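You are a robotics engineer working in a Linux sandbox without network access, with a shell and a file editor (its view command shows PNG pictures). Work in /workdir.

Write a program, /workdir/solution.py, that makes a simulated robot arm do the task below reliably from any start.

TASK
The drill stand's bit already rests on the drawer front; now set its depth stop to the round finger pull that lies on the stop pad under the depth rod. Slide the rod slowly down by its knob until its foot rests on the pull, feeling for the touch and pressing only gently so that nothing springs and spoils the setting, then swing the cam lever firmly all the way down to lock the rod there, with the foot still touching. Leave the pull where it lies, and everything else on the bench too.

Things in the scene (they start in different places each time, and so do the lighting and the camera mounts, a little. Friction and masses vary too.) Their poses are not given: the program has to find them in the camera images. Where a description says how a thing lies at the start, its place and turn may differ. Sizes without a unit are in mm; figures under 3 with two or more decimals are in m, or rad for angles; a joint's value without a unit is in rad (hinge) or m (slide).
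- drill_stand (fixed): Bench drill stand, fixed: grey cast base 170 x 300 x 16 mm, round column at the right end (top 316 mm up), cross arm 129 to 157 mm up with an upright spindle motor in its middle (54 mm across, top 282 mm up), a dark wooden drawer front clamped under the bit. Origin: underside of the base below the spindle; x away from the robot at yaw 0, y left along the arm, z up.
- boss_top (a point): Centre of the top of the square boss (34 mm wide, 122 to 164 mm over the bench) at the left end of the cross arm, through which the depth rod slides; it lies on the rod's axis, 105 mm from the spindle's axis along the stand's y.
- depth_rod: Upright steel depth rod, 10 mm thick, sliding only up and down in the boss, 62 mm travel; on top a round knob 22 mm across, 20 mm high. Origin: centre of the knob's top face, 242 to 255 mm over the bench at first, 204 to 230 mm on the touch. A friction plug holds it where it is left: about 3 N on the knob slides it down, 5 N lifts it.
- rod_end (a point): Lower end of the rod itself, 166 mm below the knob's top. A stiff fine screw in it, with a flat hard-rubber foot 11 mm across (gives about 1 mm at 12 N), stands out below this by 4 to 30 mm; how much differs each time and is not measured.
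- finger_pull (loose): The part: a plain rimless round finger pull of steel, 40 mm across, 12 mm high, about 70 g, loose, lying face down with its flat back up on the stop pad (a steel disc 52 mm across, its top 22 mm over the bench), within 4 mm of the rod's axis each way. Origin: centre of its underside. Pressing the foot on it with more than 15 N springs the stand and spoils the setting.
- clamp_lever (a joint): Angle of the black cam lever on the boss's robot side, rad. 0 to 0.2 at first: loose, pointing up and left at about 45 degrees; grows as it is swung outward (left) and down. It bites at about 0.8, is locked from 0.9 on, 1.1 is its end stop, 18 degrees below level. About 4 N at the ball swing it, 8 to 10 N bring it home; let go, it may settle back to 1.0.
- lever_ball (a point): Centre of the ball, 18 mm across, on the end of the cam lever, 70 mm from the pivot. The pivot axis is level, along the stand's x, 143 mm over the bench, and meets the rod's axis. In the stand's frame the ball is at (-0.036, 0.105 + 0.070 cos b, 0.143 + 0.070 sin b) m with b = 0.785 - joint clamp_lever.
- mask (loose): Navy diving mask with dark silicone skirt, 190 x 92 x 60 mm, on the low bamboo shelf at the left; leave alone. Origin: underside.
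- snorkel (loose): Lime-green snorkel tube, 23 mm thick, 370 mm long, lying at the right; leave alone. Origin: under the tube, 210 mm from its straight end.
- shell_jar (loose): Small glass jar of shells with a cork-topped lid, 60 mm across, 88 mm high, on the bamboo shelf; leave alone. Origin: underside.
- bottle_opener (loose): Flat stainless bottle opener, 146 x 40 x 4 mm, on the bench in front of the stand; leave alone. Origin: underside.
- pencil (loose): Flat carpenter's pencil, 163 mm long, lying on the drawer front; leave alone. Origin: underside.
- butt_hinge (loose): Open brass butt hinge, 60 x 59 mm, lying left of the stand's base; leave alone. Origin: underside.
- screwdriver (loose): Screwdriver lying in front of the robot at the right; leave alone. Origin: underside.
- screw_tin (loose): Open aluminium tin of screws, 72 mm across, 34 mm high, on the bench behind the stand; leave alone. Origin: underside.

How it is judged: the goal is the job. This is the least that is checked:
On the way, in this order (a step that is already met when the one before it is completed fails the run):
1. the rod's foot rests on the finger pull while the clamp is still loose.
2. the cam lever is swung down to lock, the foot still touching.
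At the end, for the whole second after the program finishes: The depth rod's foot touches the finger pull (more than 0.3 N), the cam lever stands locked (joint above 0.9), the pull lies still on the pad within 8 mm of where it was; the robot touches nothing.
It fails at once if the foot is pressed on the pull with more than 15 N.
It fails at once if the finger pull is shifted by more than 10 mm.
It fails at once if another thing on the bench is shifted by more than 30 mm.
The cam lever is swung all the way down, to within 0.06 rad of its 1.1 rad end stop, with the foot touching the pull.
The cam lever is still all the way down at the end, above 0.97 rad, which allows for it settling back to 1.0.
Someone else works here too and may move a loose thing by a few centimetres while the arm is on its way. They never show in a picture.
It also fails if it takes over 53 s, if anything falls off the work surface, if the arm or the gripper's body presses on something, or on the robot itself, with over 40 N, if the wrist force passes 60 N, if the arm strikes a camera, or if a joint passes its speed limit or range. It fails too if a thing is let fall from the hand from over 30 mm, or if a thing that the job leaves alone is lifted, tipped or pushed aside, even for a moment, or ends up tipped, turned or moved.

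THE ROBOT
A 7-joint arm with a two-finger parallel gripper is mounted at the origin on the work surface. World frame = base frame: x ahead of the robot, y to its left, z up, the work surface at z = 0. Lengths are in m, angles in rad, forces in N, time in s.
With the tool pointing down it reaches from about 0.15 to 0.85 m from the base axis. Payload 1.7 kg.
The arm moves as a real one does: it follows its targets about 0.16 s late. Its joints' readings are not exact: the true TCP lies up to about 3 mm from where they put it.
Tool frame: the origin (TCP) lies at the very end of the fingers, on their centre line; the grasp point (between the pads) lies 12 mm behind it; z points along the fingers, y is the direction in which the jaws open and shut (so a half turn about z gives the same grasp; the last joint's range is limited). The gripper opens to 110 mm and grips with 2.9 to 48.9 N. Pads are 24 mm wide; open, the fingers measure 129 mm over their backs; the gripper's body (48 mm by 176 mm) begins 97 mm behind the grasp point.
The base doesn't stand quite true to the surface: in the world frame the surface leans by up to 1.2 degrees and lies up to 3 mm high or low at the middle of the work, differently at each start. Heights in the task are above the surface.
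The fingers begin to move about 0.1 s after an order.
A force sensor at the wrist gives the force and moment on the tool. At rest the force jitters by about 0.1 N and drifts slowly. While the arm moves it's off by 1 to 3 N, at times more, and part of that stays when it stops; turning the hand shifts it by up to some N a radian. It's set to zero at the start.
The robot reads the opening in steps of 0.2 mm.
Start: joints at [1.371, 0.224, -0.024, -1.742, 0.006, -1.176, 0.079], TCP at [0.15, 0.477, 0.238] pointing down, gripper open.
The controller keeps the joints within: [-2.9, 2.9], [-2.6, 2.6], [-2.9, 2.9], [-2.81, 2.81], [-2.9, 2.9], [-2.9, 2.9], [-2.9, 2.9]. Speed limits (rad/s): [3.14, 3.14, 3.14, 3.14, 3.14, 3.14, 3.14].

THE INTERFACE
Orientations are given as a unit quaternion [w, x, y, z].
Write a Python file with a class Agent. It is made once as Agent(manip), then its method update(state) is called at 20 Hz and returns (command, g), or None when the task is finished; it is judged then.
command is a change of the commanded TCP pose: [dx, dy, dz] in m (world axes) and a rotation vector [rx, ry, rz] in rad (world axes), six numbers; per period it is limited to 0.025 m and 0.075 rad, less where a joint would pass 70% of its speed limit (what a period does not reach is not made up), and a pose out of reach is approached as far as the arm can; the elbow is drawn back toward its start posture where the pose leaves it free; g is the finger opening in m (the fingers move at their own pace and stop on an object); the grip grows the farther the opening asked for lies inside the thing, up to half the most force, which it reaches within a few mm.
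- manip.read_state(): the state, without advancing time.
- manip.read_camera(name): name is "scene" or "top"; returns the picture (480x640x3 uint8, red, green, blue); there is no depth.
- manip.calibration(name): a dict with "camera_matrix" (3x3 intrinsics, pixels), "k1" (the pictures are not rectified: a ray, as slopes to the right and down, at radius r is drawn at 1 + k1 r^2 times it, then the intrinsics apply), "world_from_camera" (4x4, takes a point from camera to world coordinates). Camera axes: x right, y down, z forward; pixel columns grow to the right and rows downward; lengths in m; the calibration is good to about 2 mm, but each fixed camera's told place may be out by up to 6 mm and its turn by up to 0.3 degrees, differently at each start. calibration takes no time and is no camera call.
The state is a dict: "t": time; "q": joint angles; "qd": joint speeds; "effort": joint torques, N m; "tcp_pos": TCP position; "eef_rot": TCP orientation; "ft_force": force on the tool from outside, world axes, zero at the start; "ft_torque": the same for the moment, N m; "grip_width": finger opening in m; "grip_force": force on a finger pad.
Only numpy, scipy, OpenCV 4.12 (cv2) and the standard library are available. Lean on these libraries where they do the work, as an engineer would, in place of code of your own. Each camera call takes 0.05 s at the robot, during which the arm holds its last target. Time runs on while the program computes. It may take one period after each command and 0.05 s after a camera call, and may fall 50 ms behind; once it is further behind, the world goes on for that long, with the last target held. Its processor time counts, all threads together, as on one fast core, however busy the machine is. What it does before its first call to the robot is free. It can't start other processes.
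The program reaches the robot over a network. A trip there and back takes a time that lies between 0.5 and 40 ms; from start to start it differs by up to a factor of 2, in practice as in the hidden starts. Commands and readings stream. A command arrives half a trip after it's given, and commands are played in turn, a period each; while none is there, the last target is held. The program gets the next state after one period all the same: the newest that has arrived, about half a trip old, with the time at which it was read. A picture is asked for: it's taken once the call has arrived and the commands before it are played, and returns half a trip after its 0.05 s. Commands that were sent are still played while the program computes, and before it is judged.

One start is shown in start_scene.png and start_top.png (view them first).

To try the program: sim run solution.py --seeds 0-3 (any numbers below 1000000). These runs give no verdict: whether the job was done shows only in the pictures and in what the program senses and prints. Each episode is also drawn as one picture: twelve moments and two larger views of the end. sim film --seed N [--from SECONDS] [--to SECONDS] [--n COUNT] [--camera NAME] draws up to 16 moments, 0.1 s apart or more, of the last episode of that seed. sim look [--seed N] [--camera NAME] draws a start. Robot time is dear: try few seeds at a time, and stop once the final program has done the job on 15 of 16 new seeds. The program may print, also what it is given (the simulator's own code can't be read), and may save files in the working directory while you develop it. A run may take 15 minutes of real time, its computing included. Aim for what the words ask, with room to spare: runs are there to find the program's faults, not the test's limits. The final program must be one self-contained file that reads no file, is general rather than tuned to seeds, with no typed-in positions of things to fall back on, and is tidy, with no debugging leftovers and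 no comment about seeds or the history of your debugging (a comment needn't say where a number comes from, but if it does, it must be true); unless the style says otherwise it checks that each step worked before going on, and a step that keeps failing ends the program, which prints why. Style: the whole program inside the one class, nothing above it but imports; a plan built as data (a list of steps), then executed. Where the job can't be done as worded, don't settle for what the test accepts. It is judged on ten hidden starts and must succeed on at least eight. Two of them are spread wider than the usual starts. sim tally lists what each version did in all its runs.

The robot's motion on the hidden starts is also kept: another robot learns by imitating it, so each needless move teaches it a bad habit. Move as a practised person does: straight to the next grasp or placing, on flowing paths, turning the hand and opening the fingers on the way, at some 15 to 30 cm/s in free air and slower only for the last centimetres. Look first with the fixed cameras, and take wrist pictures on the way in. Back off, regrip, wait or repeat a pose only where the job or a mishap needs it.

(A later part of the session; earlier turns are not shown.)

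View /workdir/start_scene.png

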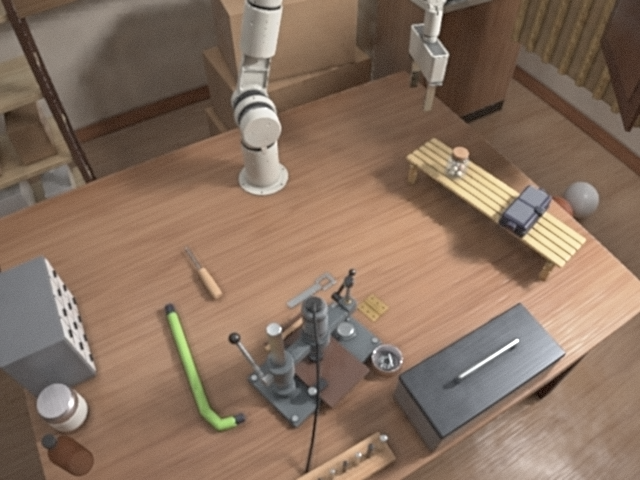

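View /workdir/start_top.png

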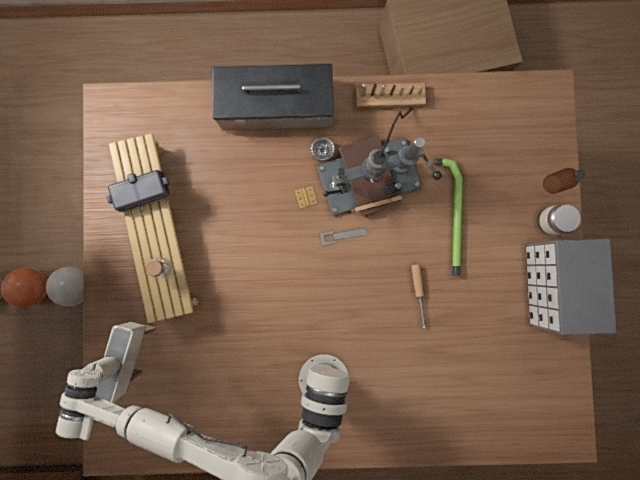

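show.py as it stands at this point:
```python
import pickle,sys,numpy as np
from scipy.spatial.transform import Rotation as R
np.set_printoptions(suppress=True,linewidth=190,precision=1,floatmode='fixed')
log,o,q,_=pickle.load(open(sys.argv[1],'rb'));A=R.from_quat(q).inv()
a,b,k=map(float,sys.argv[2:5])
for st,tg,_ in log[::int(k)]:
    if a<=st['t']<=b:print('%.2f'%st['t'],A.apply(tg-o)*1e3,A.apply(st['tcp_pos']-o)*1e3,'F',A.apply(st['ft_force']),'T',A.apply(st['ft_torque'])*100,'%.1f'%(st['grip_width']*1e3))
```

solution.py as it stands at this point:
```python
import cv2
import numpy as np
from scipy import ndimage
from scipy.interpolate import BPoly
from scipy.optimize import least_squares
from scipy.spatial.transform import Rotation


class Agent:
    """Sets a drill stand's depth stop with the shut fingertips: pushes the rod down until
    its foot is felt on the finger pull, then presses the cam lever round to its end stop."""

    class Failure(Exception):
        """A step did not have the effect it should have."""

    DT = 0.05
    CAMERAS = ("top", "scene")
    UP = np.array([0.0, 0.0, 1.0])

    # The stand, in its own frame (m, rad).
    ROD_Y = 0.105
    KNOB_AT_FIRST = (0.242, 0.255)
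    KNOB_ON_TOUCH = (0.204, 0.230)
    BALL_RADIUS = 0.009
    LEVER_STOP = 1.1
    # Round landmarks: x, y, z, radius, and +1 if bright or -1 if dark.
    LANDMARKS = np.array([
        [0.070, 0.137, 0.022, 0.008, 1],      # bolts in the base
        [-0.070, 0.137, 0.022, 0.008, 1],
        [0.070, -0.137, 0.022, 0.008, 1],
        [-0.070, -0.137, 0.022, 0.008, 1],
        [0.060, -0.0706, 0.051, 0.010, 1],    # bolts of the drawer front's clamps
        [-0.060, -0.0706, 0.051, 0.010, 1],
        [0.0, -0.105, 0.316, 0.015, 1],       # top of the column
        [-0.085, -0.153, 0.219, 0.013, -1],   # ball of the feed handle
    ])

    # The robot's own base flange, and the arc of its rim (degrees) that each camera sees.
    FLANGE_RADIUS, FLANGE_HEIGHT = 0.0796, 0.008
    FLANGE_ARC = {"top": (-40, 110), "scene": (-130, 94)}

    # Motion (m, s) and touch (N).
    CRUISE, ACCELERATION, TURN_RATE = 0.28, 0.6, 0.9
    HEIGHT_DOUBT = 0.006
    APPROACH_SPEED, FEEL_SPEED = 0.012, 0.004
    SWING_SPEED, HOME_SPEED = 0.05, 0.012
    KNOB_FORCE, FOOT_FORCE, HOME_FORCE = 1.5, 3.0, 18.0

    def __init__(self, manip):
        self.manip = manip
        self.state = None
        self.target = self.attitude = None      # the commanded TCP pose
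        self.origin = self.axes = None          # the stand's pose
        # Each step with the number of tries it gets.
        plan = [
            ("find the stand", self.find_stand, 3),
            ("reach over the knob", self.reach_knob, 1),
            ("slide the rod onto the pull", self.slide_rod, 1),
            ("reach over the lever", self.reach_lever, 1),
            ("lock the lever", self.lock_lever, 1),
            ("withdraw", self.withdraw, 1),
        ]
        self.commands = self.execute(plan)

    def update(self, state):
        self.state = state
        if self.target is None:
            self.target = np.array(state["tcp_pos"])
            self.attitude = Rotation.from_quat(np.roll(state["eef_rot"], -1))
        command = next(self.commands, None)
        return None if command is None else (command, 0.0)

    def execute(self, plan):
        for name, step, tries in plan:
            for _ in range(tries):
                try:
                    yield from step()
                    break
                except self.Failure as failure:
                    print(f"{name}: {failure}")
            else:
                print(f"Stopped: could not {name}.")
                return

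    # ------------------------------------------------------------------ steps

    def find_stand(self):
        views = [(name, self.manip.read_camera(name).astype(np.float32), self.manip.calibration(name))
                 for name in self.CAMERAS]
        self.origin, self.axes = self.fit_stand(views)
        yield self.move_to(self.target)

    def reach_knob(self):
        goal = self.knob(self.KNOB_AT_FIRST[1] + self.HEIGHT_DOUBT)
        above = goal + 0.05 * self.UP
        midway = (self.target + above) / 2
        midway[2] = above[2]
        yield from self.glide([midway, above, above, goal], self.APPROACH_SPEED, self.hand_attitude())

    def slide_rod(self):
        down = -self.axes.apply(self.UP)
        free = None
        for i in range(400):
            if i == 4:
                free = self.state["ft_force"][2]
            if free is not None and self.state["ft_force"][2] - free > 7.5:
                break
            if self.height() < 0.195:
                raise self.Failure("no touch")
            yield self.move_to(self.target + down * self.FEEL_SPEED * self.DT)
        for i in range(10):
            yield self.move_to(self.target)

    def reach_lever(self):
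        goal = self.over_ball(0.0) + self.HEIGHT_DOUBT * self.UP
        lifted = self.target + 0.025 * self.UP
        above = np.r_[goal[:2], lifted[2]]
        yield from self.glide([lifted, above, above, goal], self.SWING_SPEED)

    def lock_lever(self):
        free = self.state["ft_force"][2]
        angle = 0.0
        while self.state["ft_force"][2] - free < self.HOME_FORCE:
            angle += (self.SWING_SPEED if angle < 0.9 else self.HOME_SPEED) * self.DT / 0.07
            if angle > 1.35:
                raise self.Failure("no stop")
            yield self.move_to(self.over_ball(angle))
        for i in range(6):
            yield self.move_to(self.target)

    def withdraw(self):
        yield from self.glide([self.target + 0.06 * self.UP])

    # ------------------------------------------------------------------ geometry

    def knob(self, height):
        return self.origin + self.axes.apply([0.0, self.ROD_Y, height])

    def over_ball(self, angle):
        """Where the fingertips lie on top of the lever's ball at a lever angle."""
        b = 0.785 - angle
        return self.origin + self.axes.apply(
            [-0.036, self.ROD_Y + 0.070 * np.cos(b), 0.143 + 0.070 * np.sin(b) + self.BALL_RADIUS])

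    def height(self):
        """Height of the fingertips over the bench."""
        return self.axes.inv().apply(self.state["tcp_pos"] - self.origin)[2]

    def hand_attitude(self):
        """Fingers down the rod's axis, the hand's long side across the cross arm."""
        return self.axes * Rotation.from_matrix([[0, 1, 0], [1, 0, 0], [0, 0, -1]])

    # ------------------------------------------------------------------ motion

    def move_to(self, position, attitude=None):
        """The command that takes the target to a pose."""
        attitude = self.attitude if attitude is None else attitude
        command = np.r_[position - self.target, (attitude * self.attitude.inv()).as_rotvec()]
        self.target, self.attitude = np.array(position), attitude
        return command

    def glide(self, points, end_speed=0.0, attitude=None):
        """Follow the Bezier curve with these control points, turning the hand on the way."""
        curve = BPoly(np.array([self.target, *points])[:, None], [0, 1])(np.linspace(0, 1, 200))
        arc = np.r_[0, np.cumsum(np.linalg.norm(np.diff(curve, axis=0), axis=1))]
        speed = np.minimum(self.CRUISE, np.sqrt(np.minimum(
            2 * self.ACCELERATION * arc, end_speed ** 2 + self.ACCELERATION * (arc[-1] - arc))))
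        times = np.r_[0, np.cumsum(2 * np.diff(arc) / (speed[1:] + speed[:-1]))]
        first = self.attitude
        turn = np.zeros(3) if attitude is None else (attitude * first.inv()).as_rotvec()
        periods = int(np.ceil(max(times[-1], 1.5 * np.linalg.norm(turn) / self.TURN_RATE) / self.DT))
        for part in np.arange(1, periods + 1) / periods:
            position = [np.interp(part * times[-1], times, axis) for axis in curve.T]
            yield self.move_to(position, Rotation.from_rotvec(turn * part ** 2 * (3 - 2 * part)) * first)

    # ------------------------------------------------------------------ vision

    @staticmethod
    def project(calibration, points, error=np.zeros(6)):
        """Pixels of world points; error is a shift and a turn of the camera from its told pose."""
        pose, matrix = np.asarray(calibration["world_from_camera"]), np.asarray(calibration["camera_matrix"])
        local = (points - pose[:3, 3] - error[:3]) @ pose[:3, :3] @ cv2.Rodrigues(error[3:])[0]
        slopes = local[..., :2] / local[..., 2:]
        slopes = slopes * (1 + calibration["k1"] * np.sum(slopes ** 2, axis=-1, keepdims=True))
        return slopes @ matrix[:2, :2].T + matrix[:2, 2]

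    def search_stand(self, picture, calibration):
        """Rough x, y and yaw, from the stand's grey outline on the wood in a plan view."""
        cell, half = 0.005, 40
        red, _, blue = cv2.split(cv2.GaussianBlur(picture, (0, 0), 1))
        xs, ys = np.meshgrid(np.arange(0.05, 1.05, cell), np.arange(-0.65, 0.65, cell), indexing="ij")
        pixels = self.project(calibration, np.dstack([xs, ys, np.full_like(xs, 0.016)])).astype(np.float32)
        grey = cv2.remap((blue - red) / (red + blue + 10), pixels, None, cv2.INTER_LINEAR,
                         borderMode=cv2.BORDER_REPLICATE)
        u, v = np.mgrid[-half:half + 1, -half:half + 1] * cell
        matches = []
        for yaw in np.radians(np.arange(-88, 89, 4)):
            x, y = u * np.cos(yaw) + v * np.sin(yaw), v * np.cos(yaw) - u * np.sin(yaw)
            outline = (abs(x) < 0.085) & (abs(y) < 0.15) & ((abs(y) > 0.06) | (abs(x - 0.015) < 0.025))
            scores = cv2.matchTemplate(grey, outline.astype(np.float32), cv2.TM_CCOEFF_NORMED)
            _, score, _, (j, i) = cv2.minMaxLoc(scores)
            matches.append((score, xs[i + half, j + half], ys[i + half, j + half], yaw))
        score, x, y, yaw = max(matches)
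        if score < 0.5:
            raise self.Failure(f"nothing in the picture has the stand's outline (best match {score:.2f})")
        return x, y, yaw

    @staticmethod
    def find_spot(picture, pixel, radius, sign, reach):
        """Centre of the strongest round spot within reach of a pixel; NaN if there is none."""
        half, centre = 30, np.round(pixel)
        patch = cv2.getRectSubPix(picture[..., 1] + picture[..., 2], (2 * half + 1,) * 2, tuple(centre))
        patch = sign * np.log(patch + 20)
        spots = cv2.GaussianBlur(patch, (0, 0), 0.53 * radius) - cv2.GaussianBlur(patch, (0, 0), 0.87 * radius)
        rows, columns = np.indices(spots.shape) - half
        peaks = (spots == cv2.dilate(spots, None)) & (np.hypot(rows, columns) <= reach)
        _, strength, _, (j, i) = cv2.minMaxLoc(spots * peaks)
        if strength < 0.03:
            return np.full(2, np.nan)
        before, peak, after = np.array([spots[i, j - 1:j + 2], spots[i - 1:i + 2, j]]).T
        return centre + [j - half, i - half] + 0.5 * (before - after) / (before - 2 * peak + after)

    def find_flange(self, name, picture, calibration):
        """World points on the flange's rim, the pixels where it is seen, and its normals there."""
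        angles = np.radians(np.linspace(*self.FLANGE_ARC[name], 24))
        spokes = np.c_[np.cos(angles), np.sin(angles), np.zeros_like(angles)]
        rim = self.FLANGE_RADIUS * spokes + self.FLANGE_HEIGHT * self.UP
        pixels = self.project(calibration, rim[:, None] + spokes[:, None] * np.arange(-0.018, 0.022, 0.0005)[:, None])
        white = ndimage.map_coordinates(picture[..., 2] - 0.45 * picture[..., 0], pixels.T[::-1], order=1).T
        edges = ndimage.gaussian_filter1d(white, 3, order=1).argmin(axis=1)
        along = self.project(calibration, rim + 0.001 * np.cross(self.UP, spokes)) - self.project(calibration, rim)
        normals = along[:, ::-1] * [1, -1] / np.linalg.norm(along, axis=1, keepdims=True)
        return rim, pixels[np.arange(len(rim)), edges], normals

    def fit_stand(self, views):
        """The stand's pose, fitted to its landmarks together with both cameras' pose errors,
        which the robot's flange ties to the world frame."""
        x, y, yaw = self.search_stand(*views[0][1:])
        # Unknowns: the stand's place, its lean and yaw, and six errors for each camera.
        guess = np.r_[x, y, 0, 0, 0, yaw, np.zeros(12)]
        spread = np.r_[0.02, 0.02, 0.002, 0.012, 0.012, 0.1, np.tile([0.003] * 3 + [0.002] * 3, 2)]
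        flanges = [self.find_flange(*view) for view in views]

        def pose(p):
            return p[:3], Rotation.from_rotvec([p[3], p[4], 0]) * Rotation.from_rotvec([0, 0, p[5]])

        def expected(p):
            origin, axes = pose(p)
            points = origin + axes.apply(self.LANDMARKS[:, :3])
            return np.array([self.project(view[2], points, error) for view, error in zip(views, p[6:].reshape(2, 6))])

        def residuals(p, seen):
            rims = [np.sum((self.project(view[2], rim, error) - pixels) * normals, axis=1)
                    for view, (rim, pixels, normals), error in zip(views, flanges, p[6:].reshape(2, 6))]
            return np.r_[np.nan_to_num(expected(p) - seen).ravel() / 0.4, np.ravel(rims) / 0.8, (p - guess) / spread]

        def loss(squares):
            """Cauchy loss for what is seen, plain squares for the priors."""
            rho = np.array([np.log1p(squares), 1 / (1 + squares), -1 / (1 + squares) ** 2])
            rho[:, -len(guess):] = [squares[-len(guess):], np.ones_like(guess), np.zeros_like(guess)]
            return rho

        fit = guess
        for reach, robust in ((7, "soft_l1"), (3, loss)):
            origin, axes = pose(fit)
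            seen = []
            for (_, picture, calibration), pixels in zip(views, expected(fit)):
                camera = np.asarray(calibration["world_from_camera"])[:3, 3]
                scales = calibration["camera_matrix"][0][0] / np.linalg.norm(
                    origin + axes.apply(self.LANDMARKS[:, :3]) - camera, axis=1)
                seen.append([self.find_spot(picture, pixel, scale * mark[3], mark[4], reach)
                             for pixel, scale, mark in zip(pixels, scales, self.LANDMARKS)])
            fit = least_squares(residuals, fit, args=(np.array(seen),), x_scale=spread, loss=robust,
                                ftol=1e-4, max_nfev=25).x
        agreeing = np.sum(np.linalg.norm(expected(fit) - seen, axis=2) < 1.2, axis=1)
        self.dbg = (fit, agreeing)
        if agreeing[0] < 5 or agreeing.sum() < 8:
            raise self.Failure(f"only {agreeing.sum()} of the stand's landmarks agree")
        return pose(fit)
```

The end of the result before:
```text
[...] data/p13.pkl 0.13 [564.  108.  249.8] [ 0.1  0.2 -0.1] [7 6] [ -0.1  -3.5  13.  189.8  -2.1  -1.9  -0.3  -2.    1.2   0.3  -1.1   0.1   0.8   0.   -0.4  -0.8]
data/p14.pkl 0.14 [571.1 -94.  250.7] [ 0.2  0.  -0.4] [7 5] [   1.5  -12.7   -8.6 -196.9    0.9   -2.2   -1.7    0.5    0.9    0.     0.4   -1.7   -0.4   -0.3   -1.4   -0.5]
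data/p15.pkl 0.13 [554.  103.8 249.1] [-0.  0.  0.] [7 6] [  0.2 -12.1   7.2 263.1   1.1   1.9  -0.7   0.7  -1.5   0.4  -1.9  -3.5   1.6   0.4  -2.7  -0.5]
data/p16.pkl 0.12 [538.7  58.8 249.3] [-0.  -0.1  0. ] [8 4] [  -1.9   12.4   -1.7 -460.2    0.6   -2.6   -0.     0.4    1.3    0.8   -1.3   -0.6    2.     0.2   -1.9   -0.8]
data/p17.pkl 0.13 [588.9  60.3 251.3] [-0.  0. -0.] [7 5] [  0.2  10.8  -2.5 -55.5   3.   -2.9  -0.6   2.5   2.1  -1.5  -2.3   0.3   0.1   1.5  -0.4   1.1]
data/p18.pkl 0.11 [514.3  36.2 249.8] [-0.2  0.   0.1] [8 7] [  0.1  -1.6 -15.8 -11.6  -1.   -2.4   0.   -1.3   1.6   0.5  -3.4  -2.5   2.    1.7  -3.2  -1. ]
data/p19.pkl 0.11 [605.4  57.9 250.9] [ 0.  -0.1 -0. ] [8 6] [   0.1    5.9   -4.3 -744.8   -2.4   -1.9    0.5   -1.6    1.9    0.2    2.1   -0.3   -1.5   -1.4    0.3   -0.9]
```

```bash
cd /workdir; cat solution.py wrap.txt > dev.py; sim run dev.py --seeds 0; ls pics; python3 show.py $(ls -t data/r_*|head -1) 0 60 3
```

```text
seed 0: ran (18.44 s, 0.19 s of it while the program computed)
  peaks (forces smoothed over 0.04 s; joint_speed as a share of its limit): {'wrist_N': 29.01, 'joint_speed': 0.27}
  printed:
    /workdir/data/r_49089.pkl
seed 0 drawn, picture: /workdir/pics/film_21_0.png
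1 run
film_21_0.png
0.00 [-395.3  561.5  232.2] [-395.3  561.5  232.2] F [0.0 0.0 0.0] T [-0.4 -0.3 -0.7] 110.4
0.50 [-391.0  556.6  233.9] [-395.3  561.5  232.2] F [ 0.0 -0.0 -0.0] T [1.1 0.3 0.3] 109.7
0.65 [-378.3  541.9  238.6] [-393.9  560.1  233.1] F [-0.6  1.1 -0.0] T [2.6 3.9 0.4] 90.3
0.80 [-357.1  517.5  246.0] [-385.5  550.4  236.2] F [-1.1  0.7 -0.8] T [ 1.9  3.6 -0.5] 66.4
0.95 [-330.5  486.8  254.6] [-368.3  531.0  242.6] F [-1.0 -0.6 -1.1] T [ 2.3  2.2 -0.4] 42.2
1.10 [-303.7  455.9  262.5] [-344.1  503.5  250.9] F [-0.1  0.1 -0.4] T [ 0.4  1.6 -0.4] 18.0
1.25 [-276.8  424.8  269.7] [-317.5  473.0  259.2] F [-0.6  0.3  0.0] T [-1.1  0.3  0.2] 1.2
1.40 [-249.9  393.7  276.2] [-291.0  442.2  266.8] F [-0.3  1.9 -0.7] T [-1.3  1.0 -0.6] 0.5
1.55 [-222.9  362.6  282.1] [-264.4  411.3  273.6] F [-0.6  1.1  0.4] T [ 2.1 -0.5 -1.5] 0.5
1.70 [-195.8  331.3  287.4] [-237.5  380.1  279.6] F [-0.1  0.4 -0.0] T [0.9 3.0 0.2] 0.5
1.85 [-168.7  300.0  292.0] [-211.1  348.1  284.4] F [ 0.6 -0.2 -0.7] T [-0.7 -0.5  1.5] 0.5
2.00 [-141.5  268.6  296.1] [-183.8  316.7  290.1] F [-0.0 -0.1  0.5] T [0.5 1.4 0.4] 0.5
2.15 [-114.3  237.2  299.3] [-156.8  285.5  294.7] F [-1.3  0.9 -0.6] T [-0.4  1.3 -0.4] 0.5
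2.30 [-87.0 205.8 301.7] [-129.8  254.2  298.4] F [-0.5  1.5  1.1] T [-1.9  0.3  1.8] 0.5
2.45 [-60.0 174.6 302.8] [-102.7  222.9  301.3] F [-0.7  1.2 -0.5] T [ 0.6  1.6 -1.6] 0.5
2.60 [-36.4 147.3 301.8] [-75.6 191.6 303.1] F [-0.8 -1.3 -0.1] T [ 0.1  0.7 -1.1] 0.5
2.75 [-17.3 125.2 297.9] [-50.2 162.0 303.3] F [ 0.6  1.6 -1.5] T [-1.8  0.1 -0.1] 0.5
2.90 [ -4.1 109.8 288.0] [-28.9 135.6 301.2] F [ 0.4 -1.0  0.7] T [-2.1 -2.8  1.1] 0.5
3.05 [ -0.3 105.4 273.2] [-12.7 116.2 294.7] F [-0.3 -1.3  1.5] T [-4.2 -2.4  0.9] 0.5
3.20 [ -0.0 105.0 263.7] [ -2.9 106.2 282.7] F [-0.3 -1.0  0.1] T [-4.3 -2.3  0.6] 0.5
3.35 [ -0.0 105.0 260.8] [ -1.0 105.5 269.8] F [-0.6 -1.0 -0.1] T [-3.3  0.4  0.1] 0.5
3.50 [ -0.0 105.0 260.2] [ -0.5 105.8 263.1] F [-0.3  0.4 -0.5] T [-2.3  2.6 -0.1] 0.5
3.65 [ -0.0 105.0 259.6] [ -0.0 105.7 260.8] F [-0.6 -0.0 -0.3] T [-0.1 -0.9  0.1] 0.5
3.80 [ -0.0 105.0 259.0] [  0.1 105.5 260.3] F [-0.4 -0.0 -0.0] T [1.2 2.5 1.2] 0.5
3.95 [ -0.0 105.0 258.4] [  0.1 105.4 259.8] F [-0.5  0.1 -0.1] T [0.8 3.4 0.4] 0.5
4.10 [ -0.0 105.0 257.8] [  0.1 105.3 259.3] F [-0.5 -0.0 -0.0] T [0.4 0.7 0.6] 0.5
4.25 [ -0.0 105.0 257.2] [  0.1 105.3 258.7] F [-0.4  0.0  0.2] T [-1.2  2.0  0.3] 0.5
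4.40 [ -0.0 105.0 256.6] [  0.1 105.3 258.1] F [-0.7  0.1 -0.0] T [-1.6 -1.6 -2.0] 0.5
4.55 [ -0.0 105.0 256.0] [  0.1 105.3 257.5] F [-0.3  0.3 -0.1] T [-1.4  2.3  1.7] 0.5
4.70 [ -0.0 105.0 255.4] [  0.1 105.3 256.9] F [-0.6 -0.0  0.1] T [-1.9  0.6  0.8] 0.5
4.85 [ -0.0 105.0 254.8] [  0.1 105.3 256.3] F [-0.4 -0.2 -0.1] T [-2.4  0.4 -0.3] 0.5
5.00 [ -0.0 105.0 254.2] [  0.1 105.3 255.7] F [-0.4 -0.0 -0.0] T [ 0.1  1.4 -1.3] 0.5
5.15 [ -0.0 105.0 253.6] [  0.1 105.3 255.1] F [-0.8 -0.1 -0.3] T [-1.6  0.9 -0.4] 0.5
5.30 [ -0.0 105.0 253.0] [  0.1 105.3 254.5] F [-0.3 -0.0 -0.1] T [-0.4  2.7  1.0] 0.5
5.45 [ -0.0 105.0 252.4] [  0.1 105.3 253.9] F [-0.5 -0.0  0.1] T [-2.3  1.4  1.3] 0.5
5.60 [ -0.0 105.0 251.8] [  0.1 105.3 253.3] F [-0.6 -0.1  0.1] T [0.7 3.0 0.1] 0.5
5.75 [ -0.0 105.0 251.2] [  0.1 105.3 252.7] F [-0.3 -0.2  0.1] T [ 1.2  2.2 -0.9] 0.5
5.90 [ -0.0 105.0 250.6] [  0.1 105.3 252.1] F [-0.6 -0.1  1.7] T [2.8 3.6 1.0] 0.5
6.05 [ -0.0 105.0 250.0] [  0.1 105.3 251.9] F [-1.4  0.2  2.7] T [ 4.3 22.0 -1.0] 0.5
6.20 [ -0.0 105.0 249.4] [  0.1 105.3 251.1] F [-1.3  0.2  2.7] T [ 1.7 18.6  0.2] 0.5
6.35 [ -0.0 105.0 248.8] [  0.1 105.3 250.4] F [-1.3  0.2  2.8] T [ 4.3 17.7 -0.2] 0.5
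6.50 [ -0.0 105.0 248.2] [  0.1 105.3 249.7] F [-1.4  0.2  2.6] T [ 2.0 18.2  0.4] 0.5
6.65 [ -0.0 105.0 247.6] [  0.1 105.3 249.1] F [-1.1  0.2  2.6] T [ 2.0 18.3  2.1] 0.5
6.80 [ -0.0 105.0 247.0] [  0.1 105.3 248.5] F [-1.3  0.3  2.7] T [ 5.1 18.0 -0.6] 0.5
6.95 [ -0.0 105.0 246.4] [  0.1 105.3 247.9] F [-1.4  0.4  2.8] T [ 4.1 16.1 -1.7] 0.5
7.10 [ -0.0 105.0 245.8] [  0.1 105.3 247.3] F [-1.2  0.5  2.8] T [ 5.0 15.0  1.0] 0.5
7.25 [ -0.0 105.0 245.2] [  0.1 105.3 246.7] F [-1.2  0.4  2.4] T [ 4.9 13.5 -0.1] 0.5
7.40 [ -0.0 105.0 244.6] [  0.1 105.3 246.1] F [-1.1  0.3  2.8] T [ 5.1 14.3 -1.1] 0.5
7.55 [ -0.0 105.0 244.0] [  0.1 105.3 245.5] F [-0.8  0.4  2.6] T [ 7.5 14.7 -1.1] 0.5
7.70 [ -0.0 105.0 243.4] [  0.1 105.3 244.9] F [-0.9  0.5  2.5] T [ 6.9 10.6 -0.7] 0.5
7.85 [ -0.0 105.0 242.8] [  0.1 105.3 244.3] F [-0.8  0.5  2.6] T [5.8 9.4 0.2] 0.5
8.00 [ -0.0 105.0 242.2] [  0.1 105.3 243.7] F [-1.0  0.4  2.6] T [ 7.7 11.2  0.4] 0.5
8.15 [ -0.0 105.0 241.6] [  0.1 105.3 243.1] F [-1.0  0.5  2.7] T [ 7.5 10.2  0.8] 0.5
8.30 [ -0.0 105.0 241.0] [  0.1 105.3 242.5] F [-0.6  0.4  2.7] T [ 9.0  9.5 -1.0] 0.5
8.45 [ -0.0 105.0 240.4] [  0.1 105.3 241.9] F [-1.0  0.5  2.9] T [ 8.7  7.8 -0.3] 0.5
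8.60 [ -0.0 105.0 239.8] [  0.1 105.3 241.3] F [-0.7  0.4  2.6] T [ 8.4  7.1 -0.3] 0.5
8.75 [ -0.0 105.0 239.2] [  0.1 105.3 240.7] F [-0.5  0.6  2.7] T [13.2  6.8 -0.7] 0.5
8.90 [ -0.0 105.0 238.6] [  0.1 105.3 240.1] F [-0.7  0.5  2.6] T [10.2  4.4  0.5] 0.5
9.05 [ -0.0 105.0 238.0] [  0.1 105.3 239.6] F [-0.8  0.3  2.7] T [10.5  5.2  0.7] 0.5
9.20 [ -0.0 105.0 237.4] [  0.1 105.4 239.0] F [-0.6  0.4  2.6] T [12.8  4.0  1.0] 0.5
9.35 [ -0.0 105.0 236.8] [  0.1 105.4 238.5] F [-0.4  0.6  2.7] T [11.8  2.2  1.6] 0.5
9.50 [ -0.0 105.0 236.2] [  0.1 105.4 238.0] F [-0.6  0.7  2.6] T [14.5  0.6 -0.9] 0.5
9.65 [ -0.0 105.0 235.6] [  0.1 105.4 237.4] F [-0.3  0.5  2.8] T [15.5 -0.9  1.0] 0.5
9.80 [ -0.0 105.0 235.0] [  0.1 105.4 236.9] F [-0.4  0.7  2.7] T [16.2 -2.0 -0.8] 0.5
9.95 [ -0.0 105.0 234.4] [  0.1 105.4 236.2] F [-0.4  0.8  2.7] T [17.4 -1.5  0.9] 0.5
10.10 [ -0.0 105.0 233.8] [  0.1 105.4 235.4] F [-0.2  0.8  2.8] T [19.4 -2.3  0.6] 0.5
10.25 [ -0.0 105.0 233.2] [  0.1 105.4 234.7] F [-0.5  1.0  2.8] T [20.5 -3.6  2.0] 0.5
10.40 [ -0.0 105.0 232.6] [  0.1 105.4 234.1] F [-0.3  1.1  2.8] T [20.9 -6.2  1.6] 0.5
10.55 [ -0.0 105.0 232.0] [  0.1 105.4 233.5] F [0.1 1.1 2.8] T [23.9 -7.4 -0.0] 0.5
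10.70 [ -0.0 105.0 231.4] [  0.1 105.4 232.9] F [0.3 1.1 2.9] T [21.8 -9.7  0.1] 0.5
10.85 [ -0.0 105.0 230.8] [  0.1 105.4 232.3] F [-0.1  1.0  2.6] T [ 23.1 -11.2   2.9] 0.5
11.00 [ -0.0 105.0 230.2] [  0.1 105.4 231.7] F [0.3 1.3 2.5] T [ 25.3 -14.8   0.4] 0.5
11.15 [ -0.0 105.0 229.6] [  0.1 105.4 231.1] F [-0.0  1.3  2.4] T [ 26.3 -13.0  -0.4] 0.5
11.30 [ -0.0 105.0 229.0] [  0.1 105.4 230.5] F [0.0 1.1 2.7] T [ 27.2 -12.9   0.6] 0.5
11.45 [ -0.0 105.0 228.4] [  0.1 105.4 229.9] F [0.2 1.3 2.3] T [ 29.6 -15.1   1.3] 0.5
11.60 [ -0.0 105.0 227.8] [  0.2 105.4 229.3] F [0.2 1.5 2.9] T [ 30.8 -15.7  -0.4] 0.5
11.75 [ -0.0 105.0 227.2] [  0.2 105.4 229.1] F [-0.5  1.5  5.7] T [35.7  2.1 -0.6] 0.5
11.90 [ -0.0 105.0 227.0] [  0.2 105.4 228.8] F [-1.1  1.8  7.8] T [38.0 17.6  1.1] 0.5
12.05 [ -0.0 105.0 227.0] [  0.2 105.4 228.7] F [-1.8  1.9  9.3] T [39.0 30.5  1.2] 0.5
12.20 [ -0.0 105.0 227.0] [  0.2 105.4 228.6] F [-1.9  1.9  9.9] T [39.5 36.1  0.0] 0.5
12.35 [ -0.0 105.0 227.7] [  0.2 105.4 228.6] F [-2.1  2.0 10.2] T [41.2 40.9  1.8] 0.5
12.50 [ -2.5 108.6 236.8] [  0.2 105.4 228.5] F [-2.7  1.9 10.7] T [39.6 52.0  0.1] 0.5
12.65 [-14.5 125.0 246.2] [ -2.4 105.3 230.0] F [-0.4 -0.2 -0.3] T [-6.5  1.5 -0.3] 0.5
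12.80 [-29.9 146.3 245.1] [ -8.0 114.9 240.7] F [-0.7 -0.3  0.3] T [-3.3 -4.6  1.2] 0.5
12.95 [-35.7 154.2 228.0] [-21.3 135.7 247.1] F [-0.6 -0.7  1.6] T [ 1.5  5.0 -0.0] 0.5
13.10 [-36.0 154.6 213.6] [-32.3 151.0 237.9] F [-0.4  1.5 -0.5] T [2.0 2.7 0.6] 0.5
13.25 [-36.0 156.3 199.7] [-35.7 154.8 222.2] F [-0.4  0.4 -0.2] T [-2.0  1.0  1.7] 0.5
13.40 [-36.0 161.1 193.9] [-35.5 155.5 209.2] F [ 0.1 -0.1 -0.0] T [-2.4  1.0 -0.8] 0.5
13.55 [-36.0 165.2 187.7] [-35.8 158.8 198.6] F [-2.2  3.6  6.8] T [57.9 41.6 -0.6] 0.5
13.70 [-36.0 168.7 181.0] [-35.6 164.0 192.9] F [-3.5  4.1  8.0] T [92.0 71.3 -1.0] 0.5
13.85 [-36.0 171.4 174.1] [-35.6 168.7 186.5] F [-4.1  5.6  8.3] T [120.2  72.8  -0.1] 0.5
14.00 [-36.0 173.4 166.8] [-35.5 172.7 179.7] F [-3.9  7.6  8.6] T [142.7  69.1  -2.2] 0.5
14.15 [-36.0 174.6 159.4] [-35.4 175.4 172.5] F [-3.2  7.4  6.5] T [144.1  56.9  -1.3] 0.5
14.30 [-36.0 175.0 152.0] [-35.4 177.2 164.9] F [-2.1  5.5  5.4] T [110.0  39.2  -2.6] 0.5
14.45 [-36.0 174.6 144.5] [-35.4 178.0 157.3] F [-1.9  4.8  4.1] T [95.1 33.9 -3.5] 0.5
14.60 [-36.0 174.1 140.8] [-35.6 176.7 149.5] F [-1.5  4.4  4.1] T [87.1 24.6 -2.9] 0.5
14.75 [-36.0 173.8 139.0] [-35.8 174.9 143.1] F [-1.0  3.5  3.7] T [79.6 15.0 -2.1] 0.5
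14.90 [-36.0 173.4 137.3] [-35.8 174.2 140.7] F [-1.6  3.3  3.6] T [76.4 23.6  0.0] 0.5
15.05 [-36.0 173.0 135.5] [-35.8 174.0 138.9] F [-1.6  3.6  4.1] T [81.2 24.0 -2.2] 0.5
15.20 [-36.0 172.6 133.8] [-35.8 173.5 137.1] F [-1.3  3.6  3.8] T [82.4 22.0 -1.5] 0.5
15.35 [-36.0 172.1 132.0] [-35.8 173.1 135.3] F [-1.1  3.5  3.5] T [78.1 19.4 -1.1] 0.5
15.50 [-36.0 171.6 130.3] [-35.9 172.6 133.6] F [-1.2  3.6  4.0] T [81.6 19.7 -1.8] 0.5
15.65 [-36.0 171.0 128.6] [-35.9 172.1 131.8] F [-0.6  3.4  3.5] T [83.3 18.7 -1.1] 0.5
15.80 [-36.0 170.4 126.9] [-35.7 172.1 131.2] F [-4.2  5.2 14.6] T [107.6  91.0   0.2] 0.5
15.95 [-36.0 170.4 126.9] [-35.5 172.1 130.9] F [-7.5  6.4 24.8] T [130.1 160.6  -2.1] 0.5
16.10 [-36.0 170.4 126.9] [-35.5 172.1 130.8] F [-8.5  6.5 27.3] T [132.9 183.3  -1.2] 0.5
16.25 [-36.0 170.4 133.2] [-35.5 172.1 130.8] F [-8.5  6.4 26.8] T [134.0 181.5  -4.6] 0.5
16.40 [-36.0 170.5 151.8] [-35.8 172.0 131.3] F [-3.4  5.7 10.0] T [128.5  59.2  -2.4] 0.5
16.55 [-36.1 170.7 169.7] [-38.4 169.1 139.7] F [-1.3 -0.0 -1.0] T [-2.6  2.6 -0.4] 0.5
16.70 [-36.1 170.8 181.3] [-36.1 169.9 160.0] F [-1.1  0.7  0.0] T [-0.4  0.2 -1.9] 0.5
16.85 [-36.1 170.8 186.6] [-35.7 170.7 175.6] F [-0.0 -0.2  0.6] T [-0.4  3.5  1.0] 0.5
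```

View /workdir/pics/film_21_0.png

```bash
cd /workdir; python3 show.py $(ls -t data/r_*|head -1) 11.5 13.8 1; sim film --seed 0 --from 11.5 --to 16.5 --n 12
```

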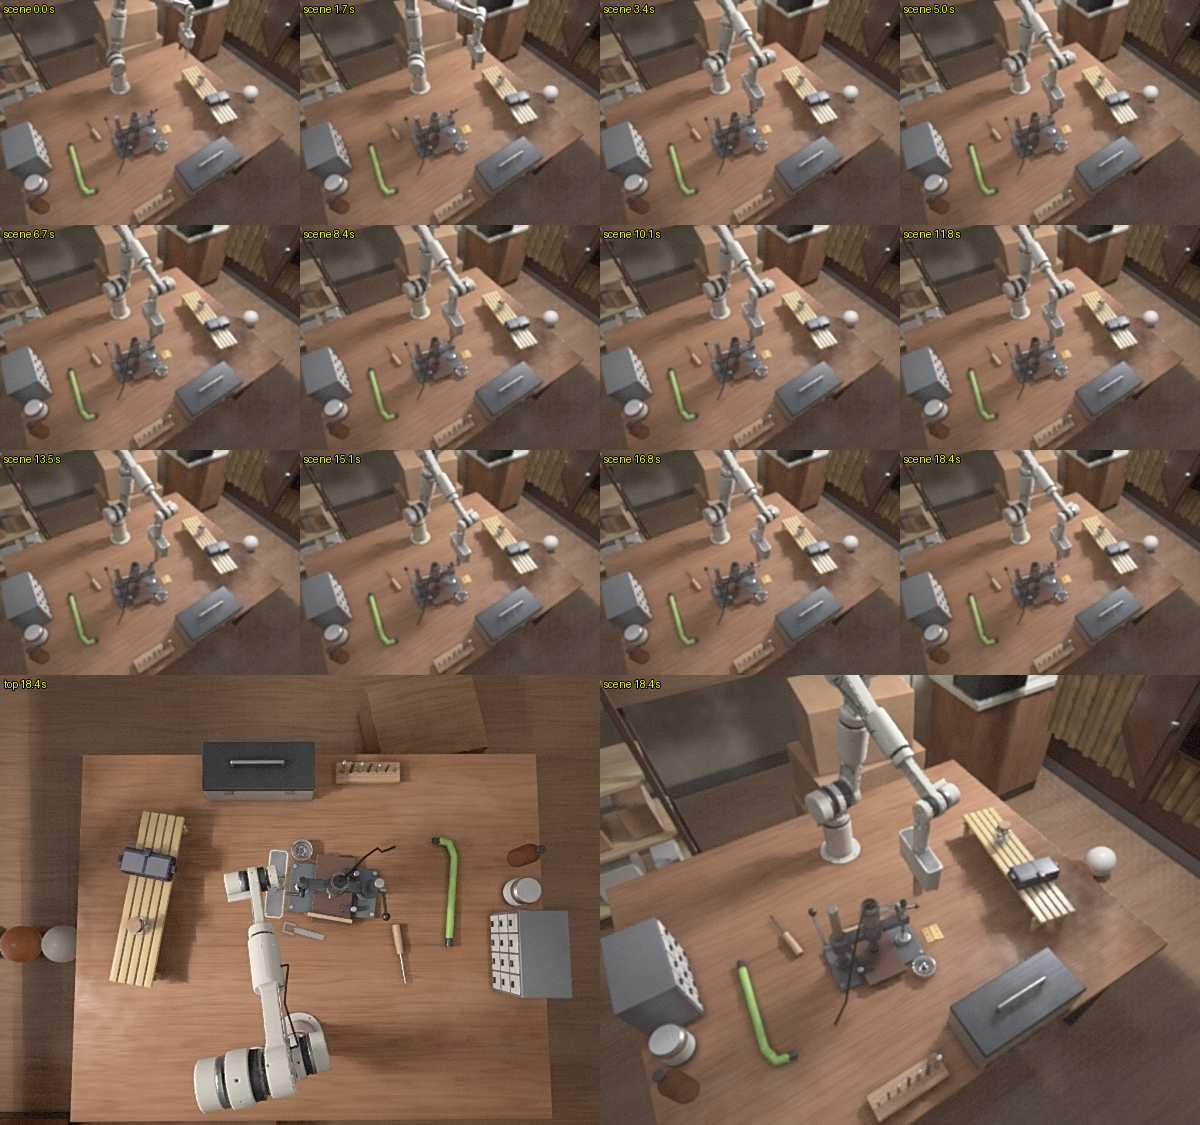

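```text
11.50 [ -0.0 105.0 228.2] [  0.1 105.4 229.7] F [0.2 1.4 2.1] T [ 31.1 -16.2   0.6] 0.5
11.55 [ -0.0 105.0 228.0] [  0.2 105.4 229.5] F [0.3 1.6 2.6] T [ 30.0 -16.4   0.7] 0.5
11.60 [ -0.0 105.0 227.8] [  0.2 105.4 229.3] F [0.2 1.5 2.9] T [ 30.8 -15.7  -0.4] 0.5
11.65 [ -0.0 105.0 227.6] [  0.2 105.4 229.2] F [-0.0  1.7  4.3] T [34.0 -9.5  1.9] 0.5
11.70 [ -0.0 105.0 227.4] [  0.2 105.4 229.1] F [-0.4  1.6  4.8] T [34.6 -3.8  2.0] 0.5
11.75 [ -0.0 105.0 227.2] [  0.2 105.4 229.1] F [-0.5  1.5  5.7] T [35.7  2.1 -0.6] 0.5
11.80 [ -0.0 105.0 227.0] [  0.2 105.4 229.0] F [-0.7  1.8  6.5] T [37.6  8.2 -0.5] 0.5
11.85 [ -0.0 105.0 227.0] [  0.2 105.4 228.9] F [-1.1  1.7  7.3] T [38.0 13.3  0.8] 0.5
11.90 [ -0.0 105.0 227.0] [  0.2 105.4 228.8] F [-1.1  1.8  7.8] T [38.0 17.6  1.1] 0.5
11.95 [ -0.0 105.0 227.0] [  0.2 105.4 228.7] F [-1.2  1.8  8.4] T [39.1 24.1  0.6] 0.5
12.00 [ -0.0 105.0 227.0] [  0.2 105.4 228.7] F [-1.6  1.9  9.0] T [39.5 30.2 -0.3] 0.5
12.05 [ -0.0 105.0 227.0] [  0.2 105.4 228.7] F [-1.8  1.9  9.3] T [39.0 30.5  1.2] 0.5
12.10 [ -0.0 105.0 227.0] [  0.2 105.4 228.6] F [-1.9  1.8  9.4] T [37.9 32.8  0.1] 0.5
12.15 [ -0.0 105.0 227.0] [  0.2 105.4 228.6] F [-1.8  1.9  9.7] T [40.5 30.7  0.7] 0.5
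12.20 [ -0.0 105.0 227.0] [  0.2 105.4 228.6] F [-1.9  1.9  9.9] T [39.5 36.1  0.0] 0.5
12.25 [ -0.0 105.0 227.0] [  0.2 105.4 228.6] F [-2.0  2.0 10.0] T [38.2 36.7  1.4] 0.5
12.30 [ -0.0 105.0 227.0] [  0.2 105.4 228.6] F [-2.2  2.0 10.1] T [41.4 38.7 -1.5] 0.5
12.35 [ -0.0 105.0 227.7] [  0.2 105.4 228.6] F [-2.1  2.0 10.2] T [41.2 40.9  1.8] 0.5
12.40 [ -0.2 105.3 229.7] [  0.2 105.4 228.6] F [-2.4  2.0 10.4] T [40.2 41.8  0.4] 0.5
12.45 [ -0.9 106.2 232.9] [  0.2 105.4 228.5] F [-2.6  1.9 10.6] T [40.2 47.5 -0.8] 0.5
12.50 [ -2.5 108.6 236.8] [  0.2 105.4 228.5] F [-2.7  1.9 10.7] T [39.6 52.0  0.1] 0.5
12.55 [ -5.4 112.5 240.5] [  0.2 105.4 228.6] F [0.1 1.6 6.3] T [ 29.2 -10.4   1.9] 0.5
12.60 [ -9.4 118.1 243.8] [ -0.4 105.3 228.8] F [0.6 0.7 0.3] T [-0.3 -7.4 -0.2] 0.5
12.65 [-14.5 125.0 246.2] [ -2.4 105.3 230.0] F [-0.4 -0.2 -0.3] T [-6.5  1.5 -0.3] 0.5
12.70 [-20.0 132.7 247.5] [ -4.0 106.7 232.8] F [-0.4 -1.7 -0.4] T [-7.9 -0.6  0.3] 0.5
12.75 [-25.3 139.9 247.3] [ -5.8 109.9 236.5] F [-1.4 -1.3  0.3] T [-5.7 -0.7  0.2] 0.5
12.80 [-29.9 146.3 245.1] [ -8.0 114.9 240.7] F [-0.7 -0.3  0.3] T [-3.3 -4.6  1.2] 0.5
12.85 [-33.3 151.0 240.3] [-11.4 121.4 244.3] F [-0.8 -0.4  0.7] T [-4.4 -2.4 -0.2] 0.5
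12.90 [-35.0 153.3 234.1] [-16.0 128.6 246.5] F [-0.6 -0.0 -0.2] T [-1.0  1.2  0.3] 0.5
12.95 [-35.7 154.2 228.0] [-21.3 135.7 247.1] F [-0.6 -0.7  1.6] T [ 1.5  5.0 -0.0] 0.5
13.00 [-35.9 154.5 222.6] [-26.0 142.2 245.9] F [-0.5 -0.7  1.0] T [2.5 5.9 0.1] 0.5
13.05 [-36.0 154.6 217.8] [-29.5 147.5 242.7] F [-0.6  0.0  1.0] T [6.1 3.9 0.2] 0.5
13.10 [-36.0 154.6 213.6] [-32.3 151.0 237.9] F [-0.4  1.5 -0.5] T [2.0 2.7 0.6] 0.5
13.15 [-36.0 154.6 210.2] [-34.1 153.0 232.7] F [ 0.0 -0.1 -0.1] T [ 2.3  2.1 -0.1] 0.5
13.20 [-36.0 154.6 207.5] [-35.2 154.1 227.3] F [-0.9  0.2  0.5] T [-0.5  3.4 -0.6] 0.5
13.25 [-36.0 156.3 199.7] [-35.7 154.8 222.2] F [-0.4  0.4 -0.2] T [-2.0  1.0  1.7] 0.5
13.30 [-36.0 157.9 197.8] [-35.9 155.2 217.5] F [ 0.4  0.2 -0.8] T [ 0.2  1.9 -0.3] 0.5
13.35 [-36.0 159.5 195.9] [-35.9 155.3 213.5] F [ 0.2 -0.0  0.4] T [-0.3  1.3  1.0] 0.5
13.40 [-36.0 161.1 193.9] [-35.5 155.5 209.2] F [ 0.1 -0.1 -0.0] T [-2.4  1.0 -0.8] 0.5
13.45 [-36.0 162.5 191.9] [-35.6 156.1 204.7] F [-0.6  0.8  0.9] T [-3.4  0.2  0.8] 0.5
13.50 [-36.0 163.9 189.8] [-35.9 157.2 200.9] F [-1.0  0.3 -0.5] T [0.4 2.0 1.2] 0.5
13.55 [-36.0 165.2 187.7] [-35.8 158.8 198.6] F [-2.2  3.6  6.8] T [57.9 41.6 -0.6] 0.5
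13.60 [-36.0 166.5 185.5] [-35.7 160.6 196.8] F [-3.1  2.8  6.6] T [59.4 59.3 -0.2] 0.5
13.65 [-36.0 167.6 183.3] [-35.6 162.3 194.9] F [-3.9  3.5  7.5] T [76.4 69.9 -0.7] 0.5
13.70 [-36.0 168.7 181.0] [-35.6 164.0 192.9] F [-3.5  4.1  8.0] T [92.0 71.3 -1.0] 0.5
13.75 [-36.0 169.7 178.8] [-35.6 165.6 190.8] F [-3.7  5.0  8.3] T [99.4 72.9 -2.4] 0.5
13.80 [-36.0 170.6 176.4] [-35.6 167.2 188.7] F [-4.0  4.2  8.7] T [110.2  72.9   0.3] 0.5
picture: /workdir/pics/part_0_0.png
```

```bash
cd /workdir; cat > edit.py <<'E'
s=open('solution.py').read()
a=s.index('    # Motion (m, s) and touch (N).');b=s.index('    # ------------------------------------------------------------------ geometry')
s=s[:a]+'''    # Motion (m, s, rad).
    CRUISE, ACCELERATION, TURN_RATE = 0.28, 0.6, 0.9
    SLIDE_SPEED, FEEL_SPEED = 0.012, 0.004
    SWING_SPEED, HOME_SPEED = 0.06, 0.012
    HEIGHT_DOUBT = 0.006    # allowance for the cameras' and the arm's error in height
    TAKE_BACK = 0.0004      # eased off at the touch, since the arm lags its target

    # Forces (N).
    TOUCH_FORCE = 2.5       # rise over the rod's sliding friction that marks the touch
    JAM_FORCE = 9.0         # more than sliding the rod can take
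    HOME_FORCE = 16.0       # well above what it takes to bring the lever home
    BUMP_FORCE = 20.0

    TRIES = 2

    def __init__(self, manip):
        self.manip = manip
        self.state = None
        self.target = self.attitude = None      # the commanded TCP pose
        self.lookout = None                     # the start pose, where the arm hides nothing
        self.origin = self.axes = None          # the stand's pose
        # Each step: its name, its actions, and the actions that prepare another try.
        plan = [
            ("find the stand", [self.find_stand], []),
            ("set the rod on the pull", [self.reach_knob, self.slide_rod], [self.stand_back, self.find_stand]),
            ("lock the lever", [self.reach_lever, self.lock_lever], [self.stand_back, self.find_stand]),
        ]
        self.commands = self.execute(plan)

    def update(self, state):
        self.state = state
        if self.target is None:
            self.target = np.array(state["tcp_pos"])
            self.attitude = Rotation.from_quat(np.roll(state["eef_rot"], -1))
            self.lookout = self.target, self.attitude
        command = next(self.commands, None)
        return None if command is None else (command, 0.0)

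    def execute(self, plan):
        """Yield the plan's commands until it is done or a step keeps failing, then let go."""
        for name, actions, recovery in plan:
            for attempt in range(self.TRIES):
                try:
                    for action in (recovery + actions) if attempt else actions:
                        yield from action()
                    break
                except self.Failure as failure:
                    print(f"Trying to {name}: {failure}.")
            else:
                print(f"Stopped: could not {name}.")
                break
        if self.origin is not None:
            yield from self.glide([self.target + 0.05 * self.UP])

    # ------------------------------------------------------------------ actions

    def find_stand(self):
        views = [(name, self.manip.read_camera(name).astype(np.float32), self.manip.calibration(name))
                 for name in self.CAMERAS]
        self.origin, self.axes = self.fit_stand(views)
        yield self.move_to(self.target)

    def reach_knob(self):
        yield from self.reach(self.over_knob(self.KNOB_AT_FIRST + self.HEIGHT_DOUBT), 0.04, self.SLIDE_SPEED)

    def slide_rod(self):
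        """Push the knob down, creeping where the foot may land, until the force rises."""
        highest, lowest = self.KNOB_ON_TOUCH[1] + self.HEIGHT_DOUBT, self.KNOB_ON_TOUCH[0] - self.HEIGHT_DOUBT
        forces = []
        while True:
            forces.append(self.push())
            if forces[-1] - np.median(forces[:8]) > self.JAM_FORCE and self.height(self.target) > highest:
                raise self.Failure("the rod does not slide")
            if self.height(self.state["tcp_pos"]) < highest:
                sliding = np.median(forces[-20:-4] or forces)
                if forces[-1] - sliding > self.TOUCH_FORCE:
                    yield from self.hold(self.over_knob(self.height(self.target) + self.TAKE_BACK), 5)
                    if self.push() - sliding > 0.8 * self.TOUCH_FORCE:
                        print(f"Foot on the pull with {self.push() - sliding:.1f} N, "
                              f"knob {1000 * self.height(self.state['tcp_pos']):.1f} mm over the bench.")
                        return
            height = self.height(self.target)
            if height < lowest - 0.003:
                raise self.Failure("no touch was felt")
            speed = np.interp(height, [highest, highest + 0.002], [self.FEEL_SPEED, self.SLIDE_SPEED])
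            yield self.move_to(self.over_knob(height - speed * self.DT))

    def reach_lever(self):
        yield from self.reach(self.over_ball(0.0), 0.025, self.SWING_SPEED)

    def lock_lever(self):
        """Press the ball round its arc until the lever stands firmly against its end stop."""
        angle, free = 0.0, self.push()
        while self.push() - free < self.HOME_FORCE:
            if angle > self.LEVER_STOP + 0.2:
                raise self.Failure("the lever's end stop was not felt")
            speed = np.interp(angle, [self.LEVER_STOP - 0.25, self.LEVER_STOP - 0.05],
                              [self.SWING_SPEED, self.HOME_SPEED])
            angle += speed * self.DT / self.LEVER_LENGTH
            yield self.move_to(self.over_ball(angle))
        yield from self.hold(self.target, 3)
        short = self.height(self.state["tcp_pos"]) - self.height(self.over_ball(self.LEVER_STOP))
        if abs(short) > self.HEIGHT_DOUBT or self.push() - free < self.HOME_FORCE:
            raise self.Failure(f"the lever is not firmly home ({1000 * short:+.1f} mm from its end stop)")
        print(f"Lever home with {self.push() - free:.1f} N, {1000 * short:+.1f} mm from the expected height.")

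    def stand_back(self):
        """Rise clear of the stand and return to where both cameras can see it."""
        position, attitude = self.lookout
        clear = self.KNOB_AT_FIRST + 0.05
        yield from self.glide([np.r_[self.target[:2], clear]])
        yield from self.glide([np.r_[position[:2], clear], position], attitude=attitude)

'''+s[b:]
a=s.index('    def knob(self');b=s.index('    def hand_attitude')
s=s[:a]+'''    def over_knob(self, height):
        """The point on the rod's axis at a height over the bench."""
        return self.origin + self.axes.apply([0.0, self.ROD_Y, height])

    def over_ball(self, angle):
        """Where the fingertips lie on top of the lever's ball at a lever angle. They drift
        outward as it turns, so that it rolls under them and passes their middle halfway."""
        b = 0.785 - angle
        roll = self.BALL_RADIUS * (angle - self.LEVER_STOP / 2)
        return self.origin + self.axes.apply([-0.036, self.ROD_Y + self.LEVER_LENGTH * np.cos(b) + roll,
                                              0.143 + self.LEVER_LENGTH * np.sin(b) + self.BALL_RADIUS])

    def height(self, point):
        """Height of a world point over the bench."""
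        return self.axes.inv().apply(point - self.origin)[2]

    def push(self):
        """The force with which the fingertips press downward."""
        return self.state["ft_force"][2]

'''+s[b:]
s=s.replace('''    def glide(self''','''    def hold(self, position, periods):
        for _ in range(periods):
            yield self.move_to(position)

    def reach(self, goal, rise, end_speed):
        """Arch over to a goal and come down on it from above, watching for bumps."""
        top = max(self.target[2], goal[2]) + rise
        lifted, above = np.r_[self.target[:2], top], np.r_[goal[:2], top]
        for command in self.glide([lifted, above, above, goal], end_speed, self.hand_attitude()):
            yield command
            if np.linalg.norm(self.state["ft_force"]) > self.BUMP_FORCE:
                raise self.Failure("the hand bumped into something")

    def glide(self''')
s=s.replace("KNOB_AT_FIRST = (0.242, 0.255)","KNOB_AT_FIRST = 0.255                  # at most").replace("KNOB_ON_TOUCH = (0.204, 0.230)","KNOB_ON_TOUCH = (0.204, 0.230)").replace("    BALL_RADIUS = 0.009\n    LEVER_STOP = 1.1\n","    LEVER_LENGTH, LEVER_STOP, BALL_RADIUS = 0.070, 1.1, 0.009\n").replace("        self.dbg = (fit, agreeing)\n","").replace("0.255                  # at most","0.255    # at most")
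open('solution.py','w').write(s)
E
python3 edit.py; sed -i 's/a.knob(/a.over_knob(/' tv.py; cat solution.py wrap.txt > dev.py; sim run dev.py --seeds 10,3,7,14 || sim run dev.py --seeds 10
```

```text
seed 10: ran (16.26 s, 0.09 s of it while the program computed)
  peaks (forces smoothed over 0.04 s; joint_speed as a share of its limit): {'wrist_N': 25.42, 'joint_speed': 0.19}
  printed:
    Foot on the pull with 5.1 N, knob 215.6 mm over the bench.
    Lever home with 23.7 N, -0.9 mm from the expected height.
    /workdir/data/r_53298.pkl
seed 3: ran (14.44 s, 0.14 s of it while the program computed)
  peaks (forces smoothed over 0.04 s; joint_speed as a share of its limit): {'wrist_N': 23.37, 'joint_speed': 0.28}
  printed:
    Foot on the pull with 2.9 N, knob 224.5 mm over the bench.
    Lever home with 22.9 N, -0.0 mm from the expected height.
    /workdir/data/r_60549.pkl
seed 7: ran (13.25 s, 0.08 s of it while the program computed)
  peaks (forces smoothed over 0.04 s; joint_speed as a share of its limit): {'wrist_N': 30.7, 'joint_speed': 0.27}
  printed:
    Foot on the pull with 3.3 N, knob 226.7 mm over the bench.
    Lever home with 29.8 N, +2.4 mm from the expected height.
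    /workdir/data/r_52738.pkl
seed 14: ran (17.09 s, 0.12 s of it while the program computed)
  peaks (forces smoothed over 0.04 s; joint_speed as a share of its limit): {'wrist_N': 28.61, 'joint_speed': 0.25}
  printed:
    Foot on the pull with 4.6 N, knob 213.4 mm over the bench.
    Lever home with 28.2 N, +0.9 mm from the expected height.
    /workdir/data/r_55276.pkl
seed 3 drawn, picture: /workdir/pics/film_25_3.png
seed 7 drawn, picture: /workdir/pics/film_25_7.png
seed 10 drawn, picture: /workdir/pics/film_25_10.png
seed 14 drawn, picture: /workdir/pics/film_25_14.png
4 run
```

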